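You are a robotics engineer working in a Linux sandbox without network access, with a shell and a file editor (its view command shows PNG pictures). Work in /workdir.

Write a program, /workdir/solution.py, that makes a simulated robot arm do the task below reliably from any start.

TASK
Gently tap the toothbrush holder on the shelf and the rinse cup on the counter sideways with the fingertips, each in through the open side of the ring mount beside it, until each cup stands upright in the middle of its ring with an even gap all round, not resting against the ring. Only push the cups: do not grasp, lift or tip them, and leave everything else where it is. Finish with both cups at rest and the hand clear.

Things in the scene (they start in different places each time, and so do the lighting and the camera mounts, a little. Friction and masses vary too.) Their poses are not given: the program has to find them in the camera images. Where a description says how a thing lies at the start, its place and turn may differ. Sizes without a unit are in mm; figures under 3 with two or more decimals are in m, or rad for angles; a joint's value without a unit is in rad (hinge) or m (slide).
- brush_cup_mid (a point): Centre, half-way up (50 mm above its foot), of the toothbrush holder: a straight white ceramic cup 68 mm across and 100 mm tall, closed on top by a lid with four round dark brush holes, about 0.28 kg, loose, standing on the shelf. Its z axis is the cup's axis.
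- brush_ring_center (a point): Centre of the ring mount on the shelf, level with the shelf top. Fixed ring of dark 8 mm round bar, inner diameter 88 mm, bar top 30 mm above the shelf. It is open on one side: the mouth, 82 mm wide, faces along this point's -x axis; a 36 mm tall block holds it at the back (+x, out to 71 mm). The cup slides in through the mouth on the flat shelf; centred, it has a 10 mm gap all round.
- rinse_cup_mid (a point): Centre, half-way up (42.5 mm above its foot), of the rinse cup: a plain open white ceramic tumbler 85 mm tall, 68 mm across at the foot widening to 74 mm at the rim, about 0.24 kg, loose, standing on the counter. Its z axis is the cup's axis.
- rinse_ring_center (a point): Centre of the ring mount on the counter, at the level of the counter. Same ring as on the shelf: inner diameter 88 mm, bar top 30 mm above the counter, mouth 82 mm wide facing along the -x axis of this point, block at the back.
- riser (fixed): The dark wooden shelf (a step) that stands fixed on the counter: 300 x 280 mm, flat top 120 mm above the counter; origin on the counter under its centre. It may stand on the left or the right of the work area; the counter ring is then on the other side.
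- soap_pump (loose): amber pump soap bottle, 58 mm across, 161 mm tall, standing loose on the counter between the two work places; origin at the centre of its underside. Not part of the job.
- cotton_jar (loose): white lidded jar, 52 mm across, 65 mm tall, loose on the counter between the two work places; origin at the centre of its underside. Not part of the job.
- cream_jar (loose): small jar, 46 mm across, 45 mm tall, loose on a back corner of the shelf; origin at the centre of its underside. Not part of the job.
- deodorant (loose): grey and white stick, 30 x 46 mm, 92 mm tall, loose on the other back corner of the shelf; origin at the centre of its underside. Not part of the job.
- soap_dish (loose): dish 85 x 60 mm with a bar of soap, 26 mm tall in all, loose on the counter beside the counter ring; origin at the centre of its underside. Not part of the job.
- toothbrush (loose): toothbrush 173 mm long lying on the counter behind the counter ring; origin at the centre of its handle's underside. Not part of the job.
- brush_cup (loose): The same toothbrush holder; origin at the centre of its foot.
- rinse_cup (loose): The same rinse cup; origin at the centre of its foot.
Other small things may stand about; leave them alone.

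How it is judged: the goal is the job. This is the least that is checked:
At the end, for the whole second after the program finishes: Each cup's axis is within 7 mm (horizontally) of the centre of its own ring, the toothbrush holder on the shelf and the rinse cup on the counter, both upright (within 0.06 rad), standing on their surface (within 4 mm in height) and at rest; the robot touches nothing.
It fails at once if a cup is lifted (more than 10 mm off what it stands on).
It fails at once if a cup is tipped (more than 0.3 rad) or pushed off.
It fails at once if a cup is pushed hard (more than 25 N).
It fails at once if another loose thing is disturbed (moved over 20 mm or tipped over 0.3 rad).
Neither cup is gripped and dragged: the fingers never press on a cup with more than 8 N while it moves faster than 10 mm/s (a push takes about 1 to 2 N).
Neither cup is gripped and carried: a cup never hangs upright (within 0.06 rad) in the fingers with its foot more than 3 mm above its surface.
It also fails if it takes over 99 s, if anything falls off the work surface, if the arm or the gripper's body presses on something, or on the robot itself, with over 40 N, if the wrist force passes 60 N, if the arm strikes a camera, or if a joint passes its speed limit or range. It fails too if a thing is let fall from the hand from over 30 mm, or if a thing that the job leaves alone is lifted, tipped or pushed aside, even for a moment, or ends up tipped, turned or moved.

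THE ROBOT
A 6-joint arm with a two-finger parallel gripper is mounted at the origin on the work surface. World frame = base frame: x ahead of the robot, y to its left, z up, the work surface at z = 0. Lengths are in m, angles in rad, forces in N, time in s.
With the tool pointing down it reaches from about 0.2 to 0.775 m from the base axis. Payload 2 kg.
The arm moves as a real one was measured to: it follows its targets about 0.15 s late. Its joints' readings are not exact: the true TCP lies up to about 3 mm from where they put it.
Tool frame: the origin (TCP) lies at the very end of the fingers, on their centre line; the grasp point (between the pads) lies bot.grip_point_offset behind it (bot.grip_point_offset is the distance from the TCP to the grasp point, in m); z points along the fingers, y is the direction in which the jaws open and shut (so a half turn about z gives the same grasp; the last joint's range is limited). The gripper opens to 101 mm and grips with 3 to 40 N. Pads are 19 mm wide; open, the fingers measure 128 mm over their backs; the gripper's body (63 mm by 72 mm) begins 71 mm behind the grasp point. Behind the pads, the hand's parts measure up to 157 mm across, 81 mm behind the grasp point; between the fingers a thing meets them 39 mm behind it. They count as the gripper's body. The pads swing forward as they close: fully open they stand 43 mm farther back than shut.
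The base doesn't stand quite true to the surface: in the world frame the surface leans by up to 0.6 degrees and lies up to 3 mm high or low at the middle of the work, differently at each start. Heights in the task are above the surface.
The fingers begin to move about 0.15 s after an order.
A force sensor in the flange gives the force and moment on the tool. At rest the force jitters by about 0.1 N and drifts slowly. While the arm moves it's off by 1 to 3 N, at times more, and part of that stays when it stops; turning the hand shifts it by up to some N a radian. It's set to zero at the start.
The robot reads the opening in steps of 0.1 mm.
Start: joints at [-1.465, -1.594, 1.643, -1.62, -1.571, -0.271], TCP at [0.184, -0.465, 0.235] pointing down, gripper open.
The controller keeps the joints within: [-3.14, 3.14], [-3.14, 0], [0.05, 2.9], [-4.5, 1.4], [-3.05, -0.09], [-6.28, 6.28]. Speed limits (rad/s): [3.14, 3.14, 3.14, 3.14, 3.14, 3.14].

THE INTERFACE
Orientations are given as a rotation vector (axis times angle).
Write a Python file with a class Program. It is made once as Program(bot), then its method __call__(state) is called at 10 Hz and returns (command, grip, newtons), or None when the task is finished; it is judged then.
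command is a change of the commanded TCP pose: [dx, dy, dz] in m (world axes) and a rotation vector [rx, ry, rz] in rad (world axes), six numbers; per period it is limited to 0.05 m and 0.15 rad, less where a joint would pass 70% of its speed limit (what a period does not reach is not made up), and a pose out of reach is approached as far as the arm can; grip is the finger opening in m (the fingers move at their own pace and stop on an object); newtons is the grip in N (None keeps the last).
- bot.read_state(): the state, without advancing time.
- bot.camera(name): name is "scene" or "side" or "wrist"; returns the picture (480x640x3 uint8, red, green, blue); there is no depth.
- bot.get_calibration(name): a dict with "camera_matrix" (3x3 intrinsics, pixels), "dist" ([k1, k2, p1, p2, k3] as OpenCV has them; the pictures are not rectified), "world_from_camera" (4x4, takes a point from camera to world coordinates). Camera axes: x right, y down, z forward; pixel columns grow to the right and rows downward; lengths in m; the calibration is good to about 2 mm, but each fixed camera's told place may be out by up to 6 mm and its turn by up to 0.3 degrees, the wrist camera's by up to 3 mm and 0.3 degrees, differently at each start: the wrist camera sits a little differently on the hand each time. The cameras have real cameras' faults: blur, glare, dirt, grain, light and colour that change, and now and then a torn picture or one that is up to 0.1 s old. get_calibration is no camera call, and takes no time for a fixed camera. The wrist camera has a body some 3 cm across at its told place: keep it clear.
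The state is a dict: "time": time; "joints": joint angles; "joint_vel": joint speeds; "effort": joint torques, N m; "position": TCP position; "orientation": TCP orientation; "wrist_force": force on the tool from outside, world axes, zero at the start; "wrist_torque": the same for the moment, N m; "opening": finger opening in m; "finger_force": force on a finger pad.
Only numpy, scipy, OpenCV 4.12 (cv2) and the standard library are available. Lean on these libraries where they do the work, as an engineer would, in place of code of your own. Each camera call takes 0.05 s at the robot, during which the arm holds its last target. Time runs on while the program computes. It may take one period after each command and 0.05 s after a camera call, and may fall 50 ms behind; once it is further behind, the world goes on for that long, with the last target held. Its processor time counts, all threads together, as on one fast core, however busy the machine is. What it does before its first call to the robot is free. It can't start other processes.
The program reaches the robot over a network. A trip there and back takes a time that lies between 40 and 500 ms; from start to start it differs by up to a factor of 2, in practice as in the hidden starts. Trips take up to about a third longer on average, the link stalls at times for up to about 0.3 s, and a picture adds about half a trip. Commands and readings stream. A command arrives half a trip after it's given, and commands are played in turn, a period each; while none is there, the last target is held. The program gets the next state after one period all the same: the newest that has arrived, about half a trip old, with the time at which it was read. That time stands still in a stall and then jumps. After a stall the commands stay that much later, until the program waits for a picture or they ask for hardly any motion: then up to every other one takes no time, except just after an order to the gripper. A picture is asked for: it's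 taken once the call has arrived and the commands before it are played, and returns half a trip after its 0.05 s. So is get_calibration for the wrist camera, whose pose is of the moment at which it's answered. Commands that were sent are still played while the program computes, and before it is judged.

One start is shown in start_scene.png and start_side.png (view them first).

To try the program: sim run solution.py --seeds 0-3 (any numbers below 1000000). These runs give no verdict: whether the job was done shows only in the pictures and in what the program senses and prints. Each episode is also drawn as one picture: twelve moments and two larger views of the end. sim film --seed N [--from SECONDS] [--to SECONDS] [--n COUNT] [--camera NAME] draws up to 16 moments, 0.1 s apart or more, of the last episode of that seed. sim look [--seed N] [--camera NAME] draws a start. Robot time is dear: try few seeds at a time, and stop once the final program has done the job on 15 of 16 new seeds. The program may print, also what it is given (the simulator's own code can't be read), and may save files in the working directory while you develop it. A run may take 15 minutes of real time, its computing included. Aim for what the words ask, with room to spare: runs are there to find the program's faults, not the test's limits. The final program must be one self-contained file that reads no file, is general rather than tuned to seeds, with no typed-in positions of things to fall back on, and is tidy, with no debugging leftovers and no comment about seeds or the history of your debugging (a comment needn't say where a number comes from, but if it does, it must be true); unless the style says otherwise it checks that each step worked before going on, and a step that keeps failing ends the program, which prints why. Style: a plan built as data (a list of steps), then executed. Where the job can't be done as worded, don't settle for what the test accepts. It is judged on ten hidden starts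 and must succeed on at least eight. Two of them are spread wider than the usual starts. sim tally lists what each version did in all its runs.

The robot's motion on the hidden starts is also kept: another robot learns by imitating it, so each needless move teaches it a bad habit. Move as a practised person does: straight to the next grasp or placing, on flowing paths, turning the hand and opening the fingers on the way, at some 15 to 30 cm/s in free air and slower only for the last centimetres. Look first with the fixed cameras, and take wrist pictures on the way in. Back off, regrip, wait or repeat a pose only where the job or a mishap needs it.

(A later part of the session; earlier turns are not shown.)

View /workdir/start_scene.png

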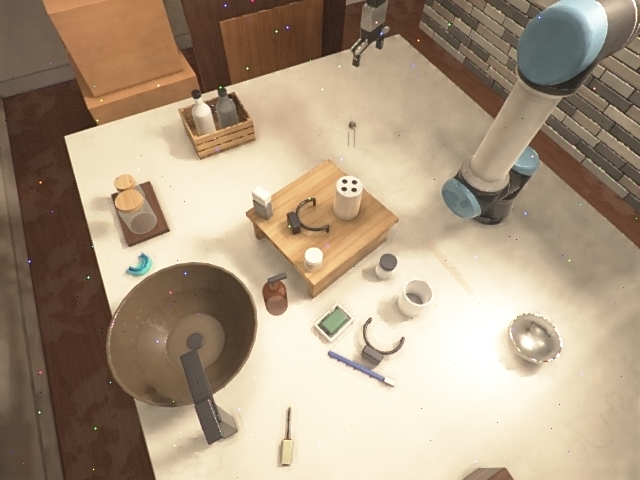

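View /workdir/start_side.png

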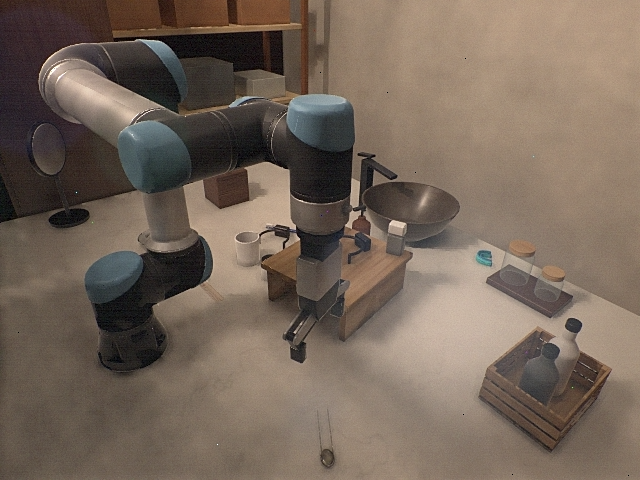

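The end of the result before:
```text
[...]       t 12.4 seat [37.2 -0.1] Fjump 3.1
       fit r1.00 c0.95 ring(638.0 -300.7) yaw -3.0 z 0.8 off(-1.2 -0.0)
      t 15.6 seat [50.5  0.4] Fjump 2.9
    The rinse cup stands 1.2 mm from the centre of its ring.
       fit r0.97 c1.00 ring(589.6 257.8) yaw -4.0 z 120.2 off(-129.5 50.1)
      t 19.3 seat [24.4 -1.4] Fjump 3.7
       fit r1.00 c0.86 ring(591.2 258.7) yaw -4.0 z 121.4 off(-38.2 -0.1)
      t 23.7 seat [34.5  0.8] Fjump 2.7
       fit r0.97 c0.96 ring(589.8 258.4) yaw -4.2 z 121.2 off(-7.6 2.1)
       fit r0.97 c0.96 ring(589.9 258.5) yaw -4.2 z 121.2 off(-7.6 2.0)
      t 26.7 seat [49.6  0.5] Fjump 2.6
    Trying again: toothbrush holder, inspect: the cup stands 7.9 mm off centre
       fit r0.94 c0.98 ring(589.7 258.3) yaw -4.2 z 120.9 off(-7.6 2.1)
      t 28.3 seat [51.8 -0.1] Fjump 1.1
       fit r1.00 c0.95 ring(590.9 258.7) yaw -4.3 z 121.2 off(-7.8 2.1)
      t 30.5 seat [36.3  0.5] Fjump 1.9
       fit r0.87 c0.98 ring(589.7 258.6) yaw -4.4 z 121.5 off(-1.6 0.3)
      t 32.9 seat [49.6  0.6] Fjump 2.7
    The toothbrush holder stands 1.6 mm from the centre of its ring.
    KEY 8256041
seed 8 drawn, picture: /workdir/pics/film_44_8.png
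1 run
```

```bash
cd /workdir; awk 'length>100' solution.py; python3 -m pyflakes solution.py 2>&1 | head; sed -n '26,66p;/^@dataclass$/,$p' solution.py
```

```bash
cd /workdir; sim run solution.py --seeds 1000-1007 | grep -v printed | sed 's/(forces smoothed.*limit)//'
```

```text


# The things, as their outlines show in pictures (m, rad).
HOLDER = Cylinder(0.034, 0.0335, 0.100)
TUMBLER = Cylinder(0.034, 0.0367, 0.085)
JAR = Cylinder(0.026, 0.026, 0.065)
PUMP_BODY, PUMP_HEIGHT = Cylinder(0.029, 0.029, 0.100), 0.161
HOLE_CIRCLE_R, HOLE_R = 0.017, 0.0074
TUMBLER_WALL, TUMBLER_FLOOR = 0.003, 0.006
SHELF_Z = 0.120
RING_R, BAR_R, BAR_Z, POST_R = 0.0477, 0.004, 0.026, 0.003
RING_END = np.radians(110)
BLOCK_X, BLOCK_Y, BLOCK_Z = (0.051, 0.0705), (-0.024, 0.024), (0.0, 0.034)
WORK_AREA = (0.22, -0.58), (0.86, 0.58)

# The arm (m).
SHOULDER_Z, WRIST_ASIDE, WRIST_LINK, TOOL_LENGTH = 0.1625, 0.1333, 0.0997, 0.333
MAX_STRETCH = 0.790       # shoulder to wrist, with the elbow still bent

# The hand and its motion (m, rad, s, N).
OPENING = 0.040
LEAN = np.radians(17)
TIP_AHEAD = 0.008         # the pads' leading corners, ahead of the TCP
HAND_HALF = 0.016, 0.048  # half depth and half width of the fingers and their links
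PUSH_Z = 0.018            # TCP above the surface while pushing
CLEAR_Z = 0.170           # TCP above the surface after leaving a cup
TRAVEL_Z = 0.270          # clears everything on the shelf
STAND_OFF = 0.016         # gap to the cup while the hand comes down or goes up
TURN_R = 0.050            # bend of the cup's path round the end of the ring
LAST_STRAIGHT = 0.019, 0.040  # least and most; the more room, the longer
GATE = 0.035              # the cup is measured again this far short of the centre
TOLERANCE = 0.004
PERIOD = 0.1
FREE_SPEED, PUSH_SPEED, TOUCH_SPEED = 0.28, 0.06, 0.04
ACCELERATION = 0.6
TURN_LEVER = 0.25         # a turn of the hand is paced like a move of this many m per rad
FORCE_JUMP = 10.0
PICTURE_TRIES, STEP_TRIES = 4, 3


class StepFailed(Exception):
@dataclass
class Job:
    name: str
    site: Site
    neighbours: list
    failures: int = 0
    done: bool = False


class Step(NamedTuple):
    action: Callable
    job: Job


class Program:
    def __init__(self, bot):
        self.bot = bot
        self.commands = self.run()
        self.state = None
        self.pose = None            # the commanded hand pose
        self.wrist = None           # the wrist camera's calibration
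        self.wrist_mount = None     # its pose in the tool frame

    def __call__(self, state):
        self.state = state
        return next(self.commands, None)

    def run(self):
        yaw, pitch, _ = Rotation.from_rotvec(self.state["orientation"]).as_euler("ZYX")
        self.pose = np.r_[self.state["position"], yaw, -pitch]
        self.wrist = self.bot.get_calibration("wrist")
        self.wrist_mount = np.linalg.inv(self.tool_pose()) @ self.wrist["world_from_camera"]
        try:
            yield from self.execute(self.make_plan(self.survey()))
        except StepFailed as failure:
            print(f"Stopped: {failure}")

    def make_plan(self, jobs):
        actions = self.fly_in, self.push_to_gate, self.push_home, self.withdraw, self.inspect
        return [Step(action, job) for job in jobs for action in actions]

    def execute(self, plan):
        """Do the steps in turn. After a failure, get clear and begin that cup again."""
        index = 0
        while index < len(plan):
            action, job = plan[index]
            try:
                if not job.done:
                    yield from action(job) or ()
                index += 1
            except StepFailed as failure:
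                reason = f"{job.name}, {action.__name__}: {failure}"
                job.failures += 1
                yield from self.withdraw(job)
                if job.failures == STEP_TRIES:
                    raise StepFailed(reason) from failure
                print(f"Trying again: {reason}")
                index = next(i for i, step in enumerate(plan) if step.job is job)

    # Sensing

    def tool_pose(self):
        state, pose = self.bot.read_state(), np.eye(4)
        pose[:3, :3] = Rotation.from_rotvec(state["orientation"]).as_matrix()
        pose[:3, 3] = state["position"]
        return pose

    def survey(self):
        """Both jobs as the scene camera shows them, the one nearer the hand first."""
        calibration = self.bot.get_calibration("scene")
        for _ in range(PICTURE_TRIES):
            view = View(self.bot.camera("scene"), calibration,
                        np.asarray(calibration["world_from_camera"]))
            try:
                shelf, counter = find_sites(view)
            except StepFailed as failure:
                reason = failure
                continue
            jobs = [Job("toothbrush holder", shelf, []),
                    Job("rinse cup", counter, find_neighbours(view, counter))]
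            return sorted(jobs, key=lambda job: norm(job.site.cup - self.pose[:2]))
        raise StepFailed(f"cups and rings not found in the scene picture: {reason}")

    def measure(self, job, reach, surprise):
        """Update the job from a wrist picture. A result that differs from the expected one by
        more than `surprise` counts only when a second picture agrees."""
        known = [job.site]
        for _ in range(PICTURE_TRIES):
            picture, tool = self.bot.camera("wrist"), self.tool_pose()
            try:
                site = refine_site(View(picture, self.wrist, tool @ self.wrist_mount, tool),
                                   job.site, reach)
            except StepFailed as failure:
                reason, reach = failure, 1.4 * reach
                continue
            if any(norm(site.cup - site.ring - k.cup + k.ring) < surprise
                   and abs(site.z - k.z) < 1.5 * surprise for k in known):
                job.site = site
                return
            known.append(site)
            reason = "the pictures disagree"
        raise StepFailed(f"cup and ring not measured: {reason}")

    # Moving

    def follow(self, *paths, pushing=None):
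        """Run through the paths in one flowing motion, then let the arm catch up. When
        `pushing` a job's cup, watch the force and keep track of where the cup should be."""
        forces = deque(maxlen=8)
        for pose in timed(np.vstack(paths)):
            if pushing:
                forces.append(np.asarray(self.state["wrist_force"]))
                if norm(forces[-1] - forces[0]) > FORCE_JUMP:
                    raise StepFailed("the hand met resistance")
                site = pushing.site
                if pose[2] < site.z + 2 * PUSH_Z:
                    pushing.site = replace(site, cup=pose[:2] + turn(notch(site.shape), pose[3]))
            rotation = orientation(pose) * orientation(self.pose).inv()
            command = np.r_[pose[:3] - self.pose[:3], rotation.as_rotvec()]
            self.pose = pose
            yield command, OPENING, None
        for _ in range(10):
            yield np.zeros(6), OPENING, None
            if norm(self.state["position"] - self.pose[:3]) < 0.003:
                break

    def check_arrival(self):
        position = self.tool_pose()[:3, 3]
        miss = norm(position - self.pose[:3])
        if miss > 0.01:
            self.pose = np.r_[position, self.pose[3:]]
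            raise StepFailed(f"the hand stopped {1000 * miss:.0f} mm from its target")

    # Steps

    def fly_in(self, job):
        """Go above the cup and measure it and its ring."""
        goal = look_pose(job.site, push_poses(job.site, job.neighbours)[0, 3])
        goal = moved(goal, -0.02 * job.failures, 0.04 * job.failures)   # a new view for a new try
        climb = moved(self.pose, up=max(0.0, TRAVEL_Z - self.pose[2]))
        yield from self.follow(curve([self.pose, climb, (climb + goal) / 2, goal], FREE_SPEED))
        self.measure(job, reach=0.03, surprise=0.008)
        self.check_arrival()
        if norm(job.site.offset) < TOLERANCE:
            self.inspect(job)

    def push_to_gate(self, job):
        """Come down behind the cup, steer it to the front of the mouth and measure it there."""
        push = push_poses(job.site, job.neighbours)
        foot = moved(push[0], -STAND_OFF)
        knee, drop = moved(foot, up=0.015), self.pose[2] - foot[2]
        behind = notch(job.site.shape) + (STAND_OFF, 0)
        yaws = foot[3] + np.array([0.7, 0.3, 0.0]) * (self.pose[3] - foot[3])
        descent = [self.pose, *hand_poses(job.site.cup, yaws,
                                          foot[2] + np.array([0.8, 0.6, 0.4]) * drop, behind), knee]
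        speeds = np.minimum(PUSH_SPEED, TOUCH_SPEED + 0.002 * np.arange(len(push)))
        yield from self.follow(curve(descent, FREE_SPEED),
                               curve([knee, foot, foot, push[0]], PUSH_SPEED),
                               lift(push, speeds), pushing=job)
        expected = job.site
        self.measure(job, reach=0.012, surprise=0.006)
        job.site = replace(job.site, yaw=expected.yaw)   # from here the cup hides the ring's ends
        self.check_arrival()
        if norm(job.site.cup - expected.cup) > 0.009 or abs(job.site.offset[1]) > 0.012:
            raise StepFailed("the cup is not lined up with the mouth")

    def push_home(self, job):
        """Push the cup through the mouth to the centre, as it now sits against the fingertips."""
        site = job.site
        seat = turn(site.cup - self.pose[:2], -self.pose[3])
        goal = hand_poses(site.ring, site.yaw, self.pose[2], seat)
        lined_up = moved(goal, 0.6 * site.offset[0])
        yield from self.follow(curve([self.pose, lined_up, goal], TOUCH_SPEED), pushing=job)
        job.site = replace(site, cup=site.ring)

    def withdraw(self, job):
        """Back off the cup and rise clear of it."""
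        rise = job.site.z + CLEAR_Z - self.pose[2]
        if rise > 0.03:
            back = moved(self.pose, -STAND_OFF)
            knee = moved(back, up=0.02)
            yield from self.follow(curve([self.pose, back, knee], 2 * PUSH_SPEED),
                                   curve([knee, moved(back, up=rise)], FREE_SPEED))

    def inspect(self, job):
        """Check from above that the cup stands in the middle of its ring."""
        self.measure(job, reach=0.012, surprise=0.003)
        self.check_arrival()
        miss = norm(job.site.offset)
        if miss > TOLERANCE:
            raise StepFailed(f"the cup stands {1000 * miss:.1f} mm off centre")
        job.done = True
        print(f"The {job.name} stands {1000 * miss:.1f} mm from the centre of its ring.")
```

```text
seed 1000: ran (21.48 s, 0.67 s of it while the program computed)
  peaks : {'wrist_N': 2.21, 'joint_speed': 0.26}
    The toothbrush holder stands 0.7 mm from the centre of its ring.
    The rinse cup stands 1.0 mm from the centre of its ring.
seed 1001: ran (20.94 s, 0.59 s of it while the program computed)
  peaks : {'wrist_N': 1.62, 'joint_speed': 0.35}
    The rinse cup stands 1.1 mm from the centre of its ring.
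    The toothbrush holder stands 1.0 mm from the centre of its ring.
seed 1002: ran (21.62 s, 0.63 s of it while the program computed)
  peaks : {'wrist_N': 1.29, 'joint_speed': 0.27}
    The toothbrush holder stands 0.9 mm from the centre of its ring.
    The rinse cup stands 1.1 mm from the centre of its ring.
seed 1003: ran (20.6 s, 0.61 s of it while the program computed)
  peaks : {'wrist_N': 1.24, 'joint_speed': 0.34}
    The rinse cup stands 1.2 mm from the centre of its ring.
    The toothbrush holder stands 0.9 mm from the centre of its ring.
seed 1004: ran (21.41 s, 0.53 s of it while the program computed)
  peaks : {'wrist_N': 1.8, 'joint_speed': 0.3}
    The rinse cup stands 1.2 mm from the centre of its ring.
    The toothbrush holder stands 0.8 mm from the centre of its ring.
seed 1005: ran (20.6 s, 0.54 s of it while the program computed)
  peaks : {'wrist_N': 0.9, 'joint_speed': 0.26}
    The rinse cup stands 1.4 mm from the centre of its ring.
    The toothbrush holder stands 0.7 mm from the centre of its ring.
seed 1006: ran (22.04 s, 0.59 s of it while the program computed)
  peaks : {'wrist_N': 1.26, 'joint_speed': 0.25}
    The toothbrush holder stands 1.0 mm from the centre of its ring.
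    The rinse cup stands 1.3 mm from the centre of its ring.
seed 1007: ran (19.54 s, 0.66 s of it while the program computed)
  peaks : {'wrist_N': 1.82, 'joint_speed': 0.45}
    The toothbrush holder stands 1.4 mm from the centre of its ring.
    The rinse cup stands 1.4 mm from the centre of its ring.
seed 1000 drawn, picture: /workdir/pics/film_52_1000.png
seed 1001 drawn, picture: /workdir/pics/film_52_1001.png
seed 1002 drawn, picture: /workdir/pics/film_52_1002.png
seed 1003 drawn, picture: /workdir/pics/film_52_1003.png
seed 1004 drawn, picture: /workdir/pics/film_52_1004.png
seed 1005 drawn, picture: /workdir/pics/film_52_1005.png
seed 1006 drawn, picture: /workdir/pics/film_52_1006.png
seed 1007 drawn, picture: /workdir/pics/film_52_1007.png
8 run
```

```bash
cd /workdir; sim run solution.py --seeds 1008-1015 | grep -v "printed\|drawn" | sed 's/(forces smoothed.*limit)//'; python3 - <<'E'
import cv2,glob,numpy as np
for k,rg in enumerate((range(1000,1008),range(1008,1016))):
    T=[]
    for n in rg:
        im=cv2.imread(sorted(glob.glob(f'pics/film_*_{n}.png'))[-1])
        c=lambda a:cv2.resize(a[45:225,60:240],(340,340),interpolation=cv2.INTER_CUBIC)
        t=np.hstack([c(im[:225,:300]),c(im[450:675,900:]),im[675:1015,140:460]])
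        T.append(cv2.putText(cv2.convertScaleAbs(t,alpha=220/np.percentile(t,97)),str(n),(4,18),0,.6,(0,255,255),2))
    cv2.imwrite(f'm{k}.png',np.vstack([np.hstack(T[i:i+2]) for i in range(0,8,2)]))
E
```

View /workdir/m0.png

View /workdir/m1.png

```text
seed 1008: ran (21.42 s, 0.6 s of it while the program computed)
  peaks : {'wrist_N': 1.2, 'joint_speed': 0.36}
    The toothbrush holder stands 1.2 mm from the centre of its ring.
    The rinse cup stands 1.2 mm from the centre of its ring.
seed 1009: ran (20.11 s, 0.57 s of it while the program computed)
  peaks : {'wrist_N': 1.09, 'joint_speed': 0.26}
    The rinse cup stands 1.6 mm from the centre of its ring.
    The toothbrush holder stands 0.7 mm from the centre of its ring.
seed 1010: ran (22.32 s, 0.7 s of it while the program computed)
  peaks : {'wrist_N': 1.74, 'joint_speed': 0.33}
    The toothbrush holder stands 1.0 mm from the centre of its ring.
    The rinse cup stands 1.4 mm from the centre of its ring.
seed 1011: ran (21.7 s, 0.6 s of it while the program computed)
  peaks : {'wrist_N': 1.45, 'joint_speed': 0.3}
    The rinse cup stands 0.9 mm from the centre of its ring.
    The toothbrush holder stands 1.2 mm from the centre of its ring.
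seed 1012: ran (20.67 s, 0.69 s of it while the program computed)
  peaks : {'wrist_N': 0.9, 'joint_speed': 0.32}
    The rinse cup stands 0.5 mm from the centre of its ring.
    The toothbrush holder stands 1.0 mm from the centre of its ring.
seed 1013: ran (19.37 s, 0.49 s of it while the program computed)
  peaks : {'wrist_N': 1.47, 'joint_speed': 0.3}
    The rinse cup stands 1.0 mm from the centre of its ring.
    The toothbrush holder stands 0.8 mm from the centre of its ring.
seed 1014: ran (21.9 s, 0.6 s of it while the program computed)
  peaks : {'wrist_N': 1.01, 'joint_speed': 0.34}
    The toothbrush holder stands 0.8 mm from the centre of its ring.
    The rinse cup stands 0.9 mm from the centre of its ring.
seed 1015: ran (20.65 s, 0.69 s of it while the program computed)
  peaks : {'wrist_N': 2.0, 'joint_speed': 0.29}
    The toothbrush holder stands 1.5 mm from the centre of its ring.
    The rinse cup stands 1.5 mm from the centre of its ring.
8 run
```

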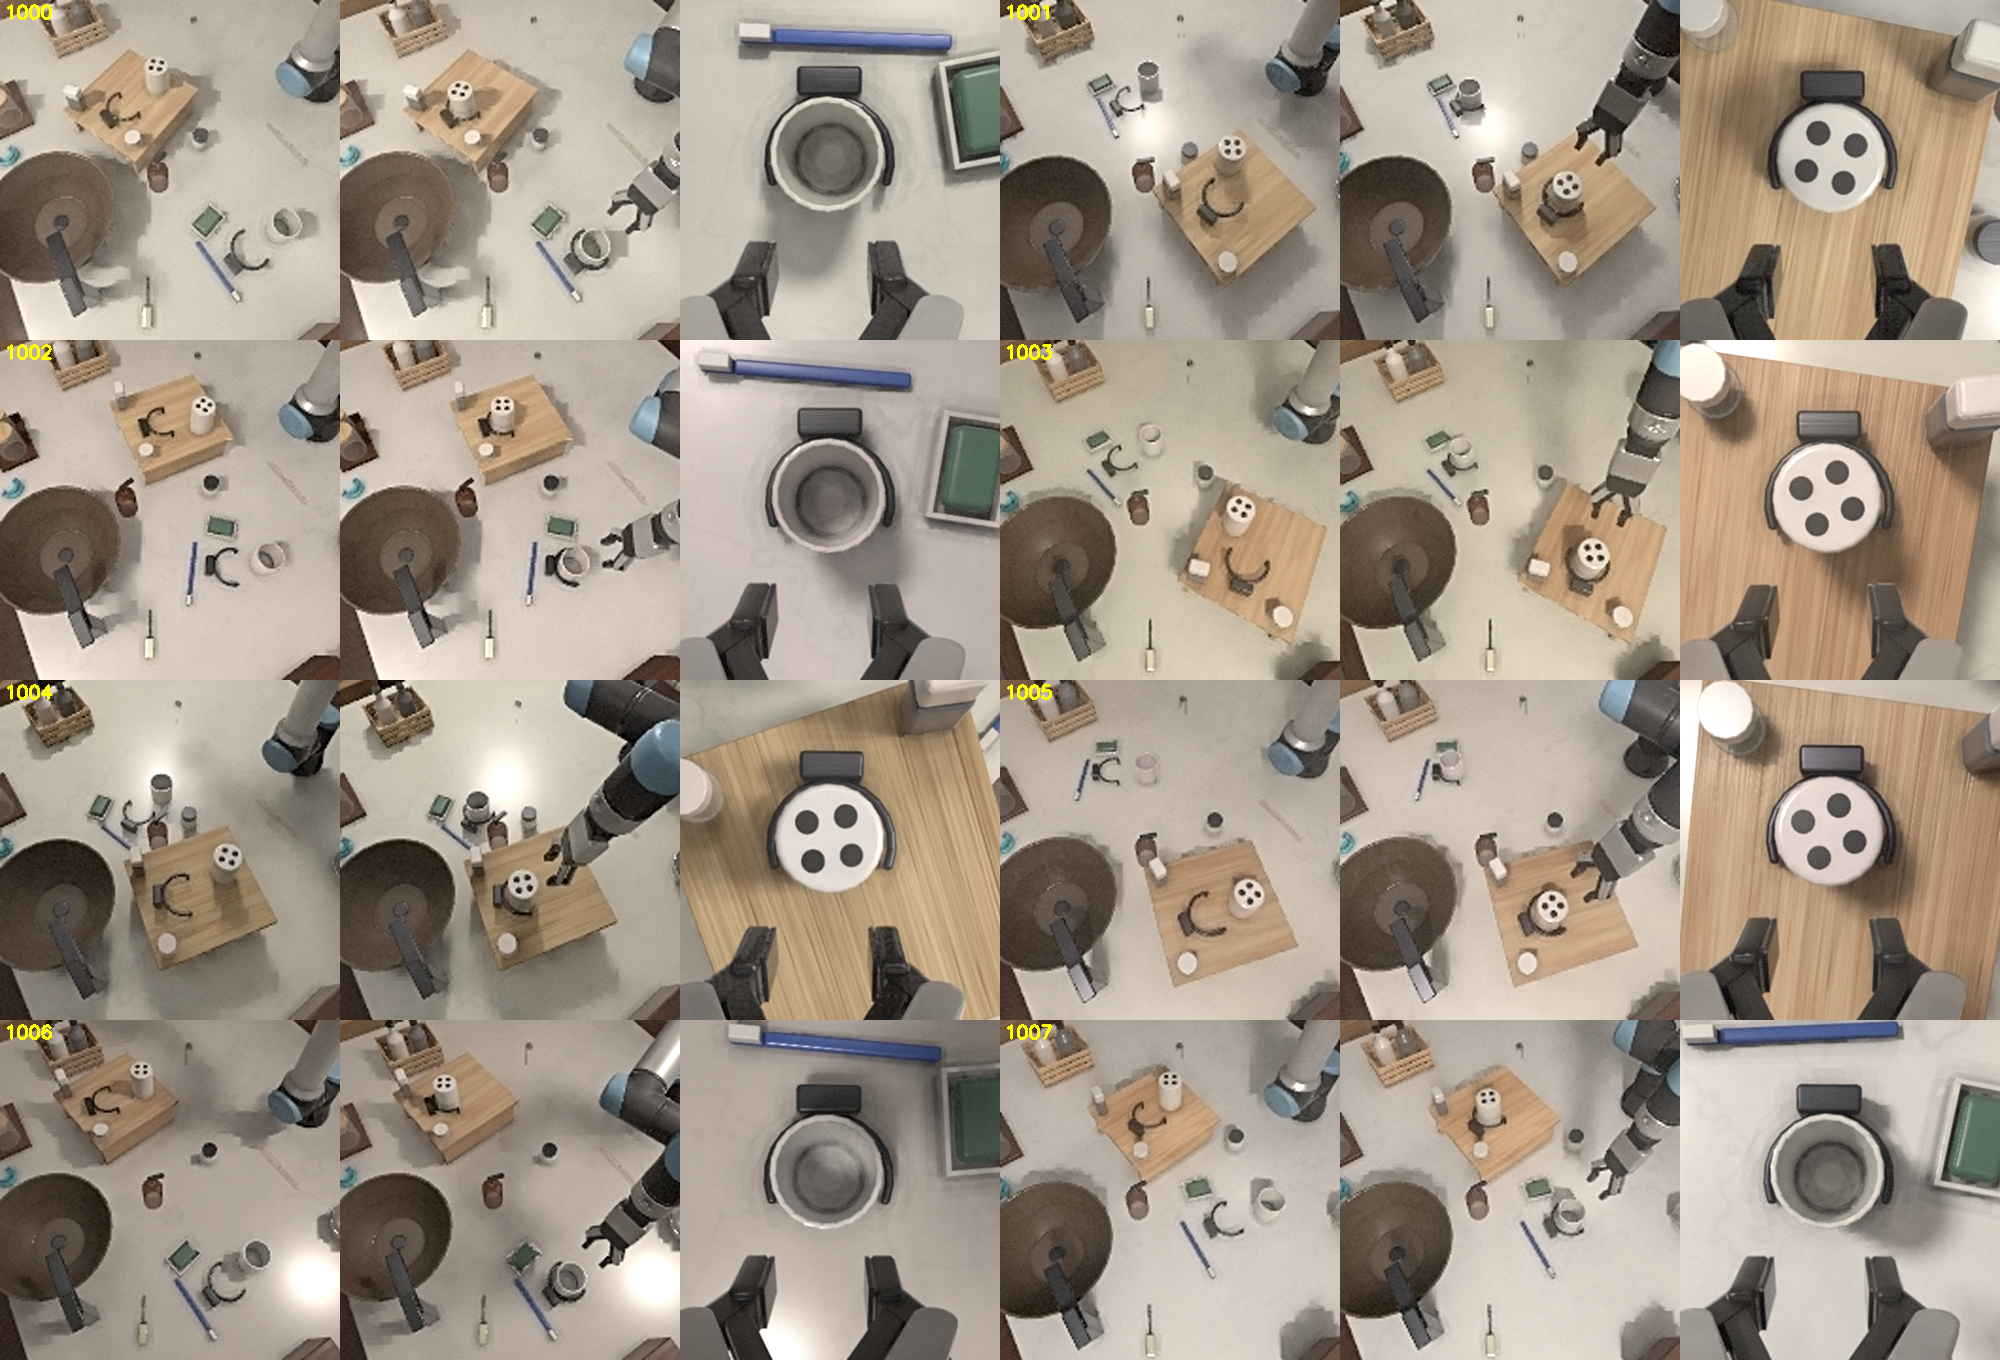

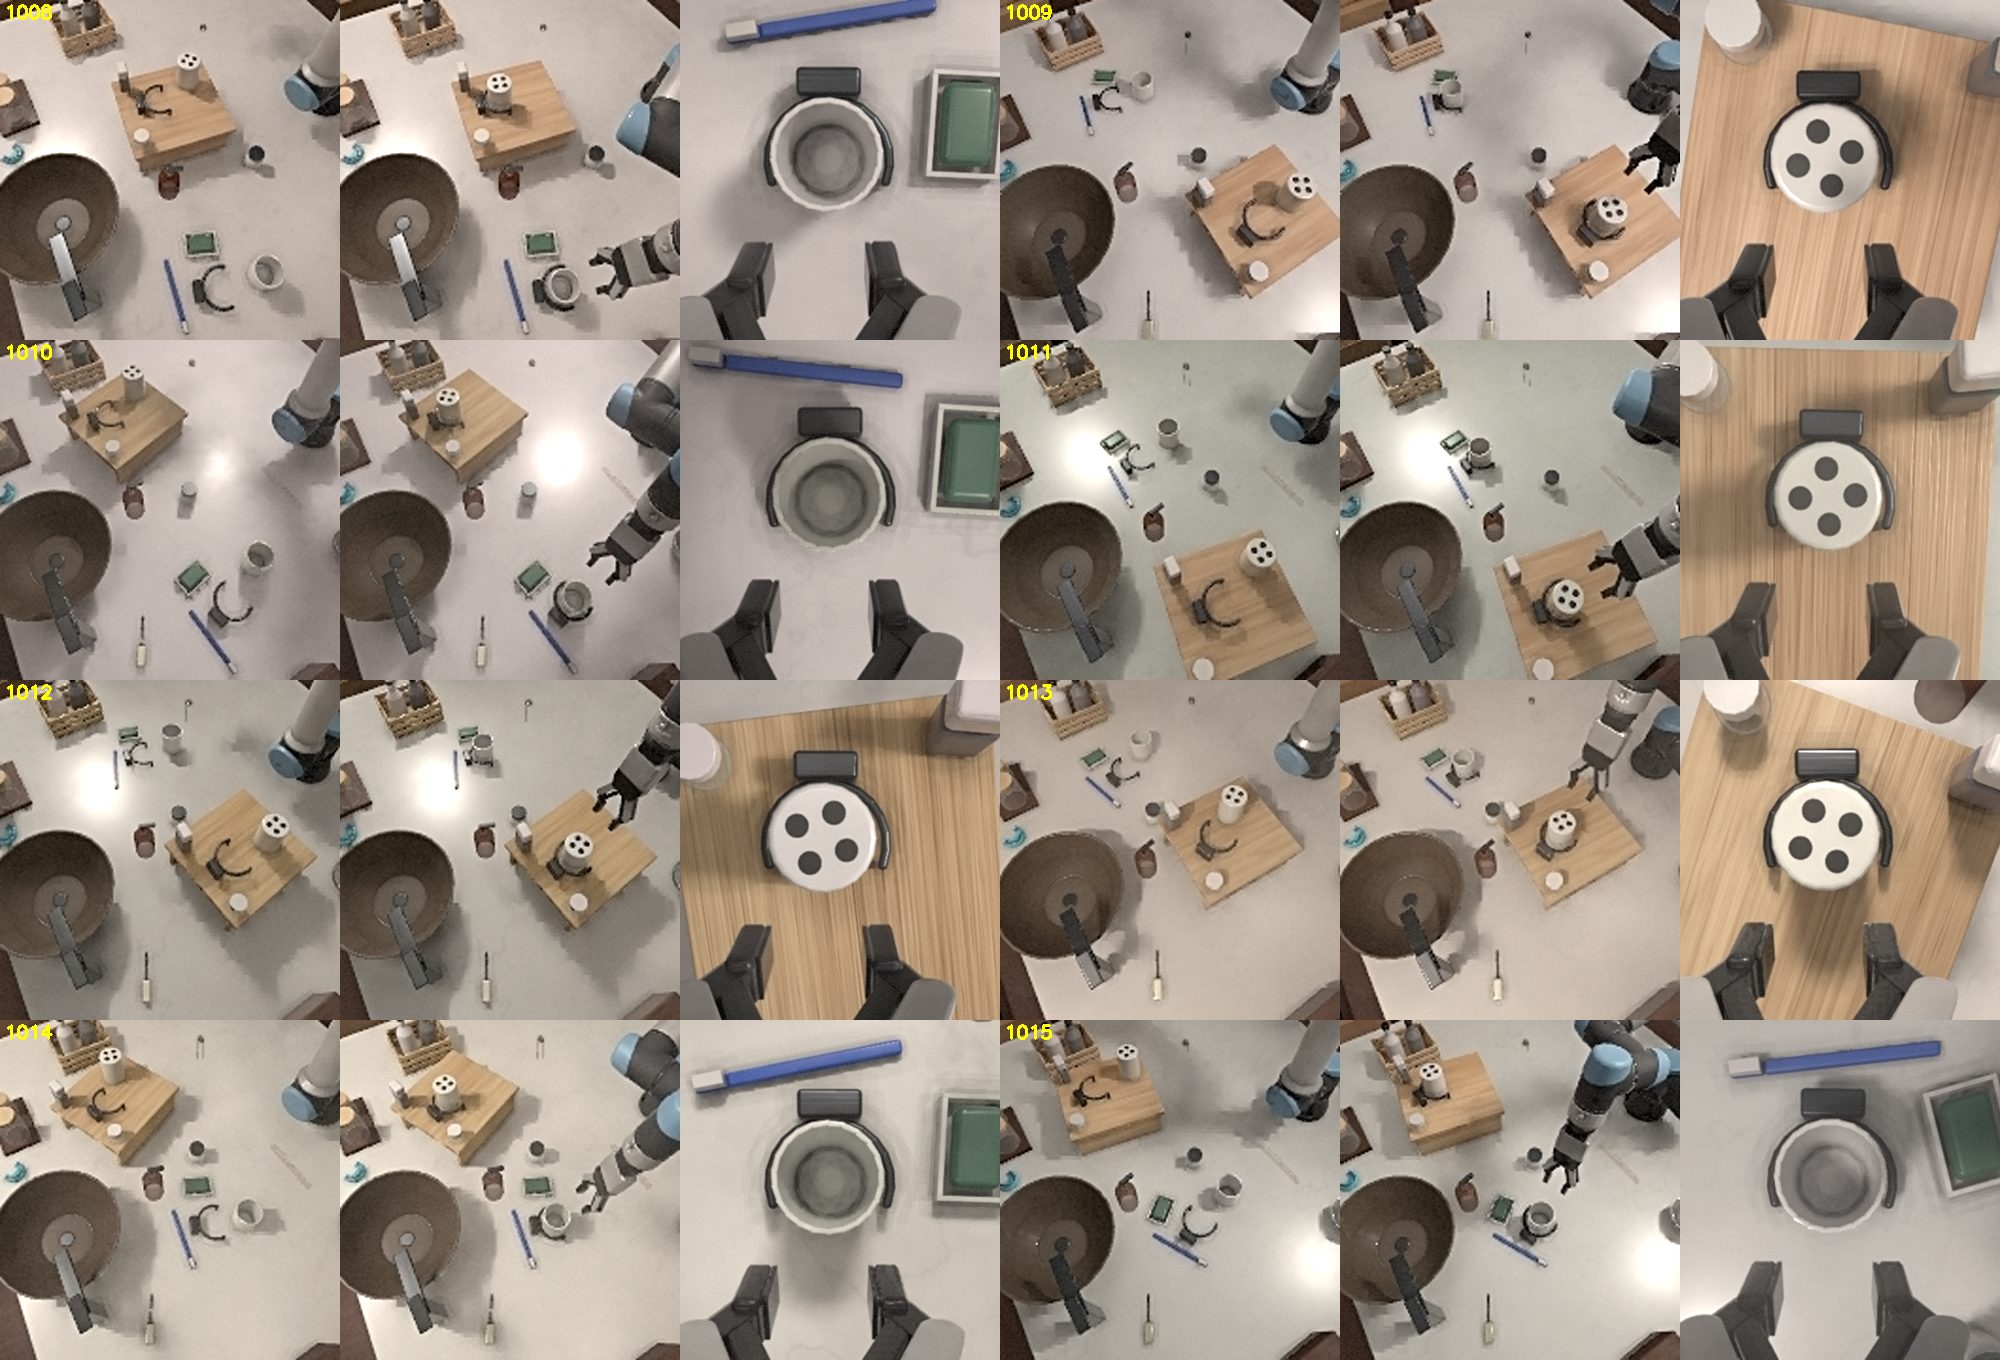

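```bash
cd /workdir; p=$(sim film --seed 1004 --from 5 --to 11.5 --n 12 --camera wrist | awk '{print $NF}'); cp $p m.png; sim tally | tail -15
```

View /workdir/m.png

```text
version 1, grab.py: 4 runs, on seeds 0-3; peak wrist force 0 N, highest fall 0 mm, largest shift of a thing to be left alone 0 mm
version 2, grab.py: 28 runs, on seeds 4-31; peak wrist force 0 N, highest fall 0 mm, largest shift of a thing to be left alone 0 mm
version 3, fly.py: 3 runs, on seeds 0-2; peak wrist force 1 N, highest fall 0 mm, largest shift of a thing to be left alone 0 mm
version 4, dbg.py: 2 runs, on seeds 2-3; peak wrist force 2 N, highest fall 0 mm, largest shift of a thing to be left alone 0 mm
version 5, dbg.py: 4 runs, on seeds 1,6,20,22; peak wrist force 2 N, highest fall 0 mm, largest shift of a thing to be left alone 0 mm
version 6, dbg.py: 2 runs, on seeds 21,26; peak wrist force 1 N, highest fall 0 mm, largest shift of a thing to be left alone 0 mm
version 7, inj.py: 1 runs, on seeds 8; peak wrist force 2 N, highest fall 0 mm, largest shift of a thing to be left alone 0 mm
version 8, solution.py as it stands: 16 runs, on seeds 1000-1015; peak wrist force 2 N, highest fall 0 mm, largest shift of a thing to be left alone 0 mm
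```

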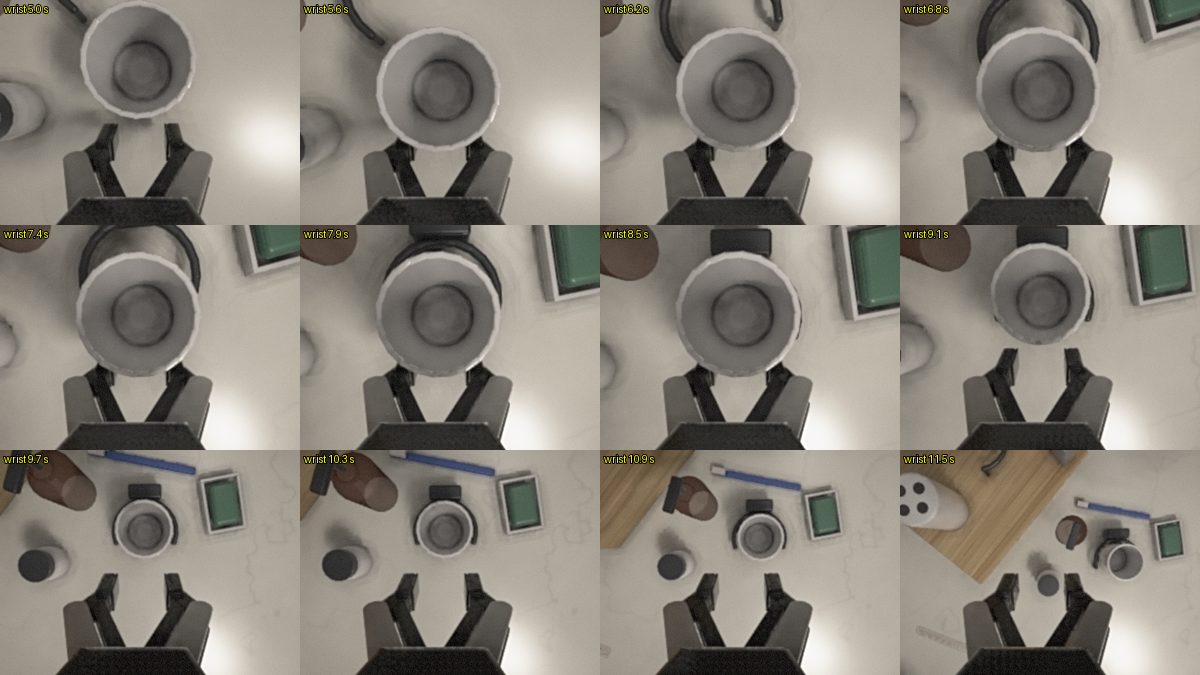

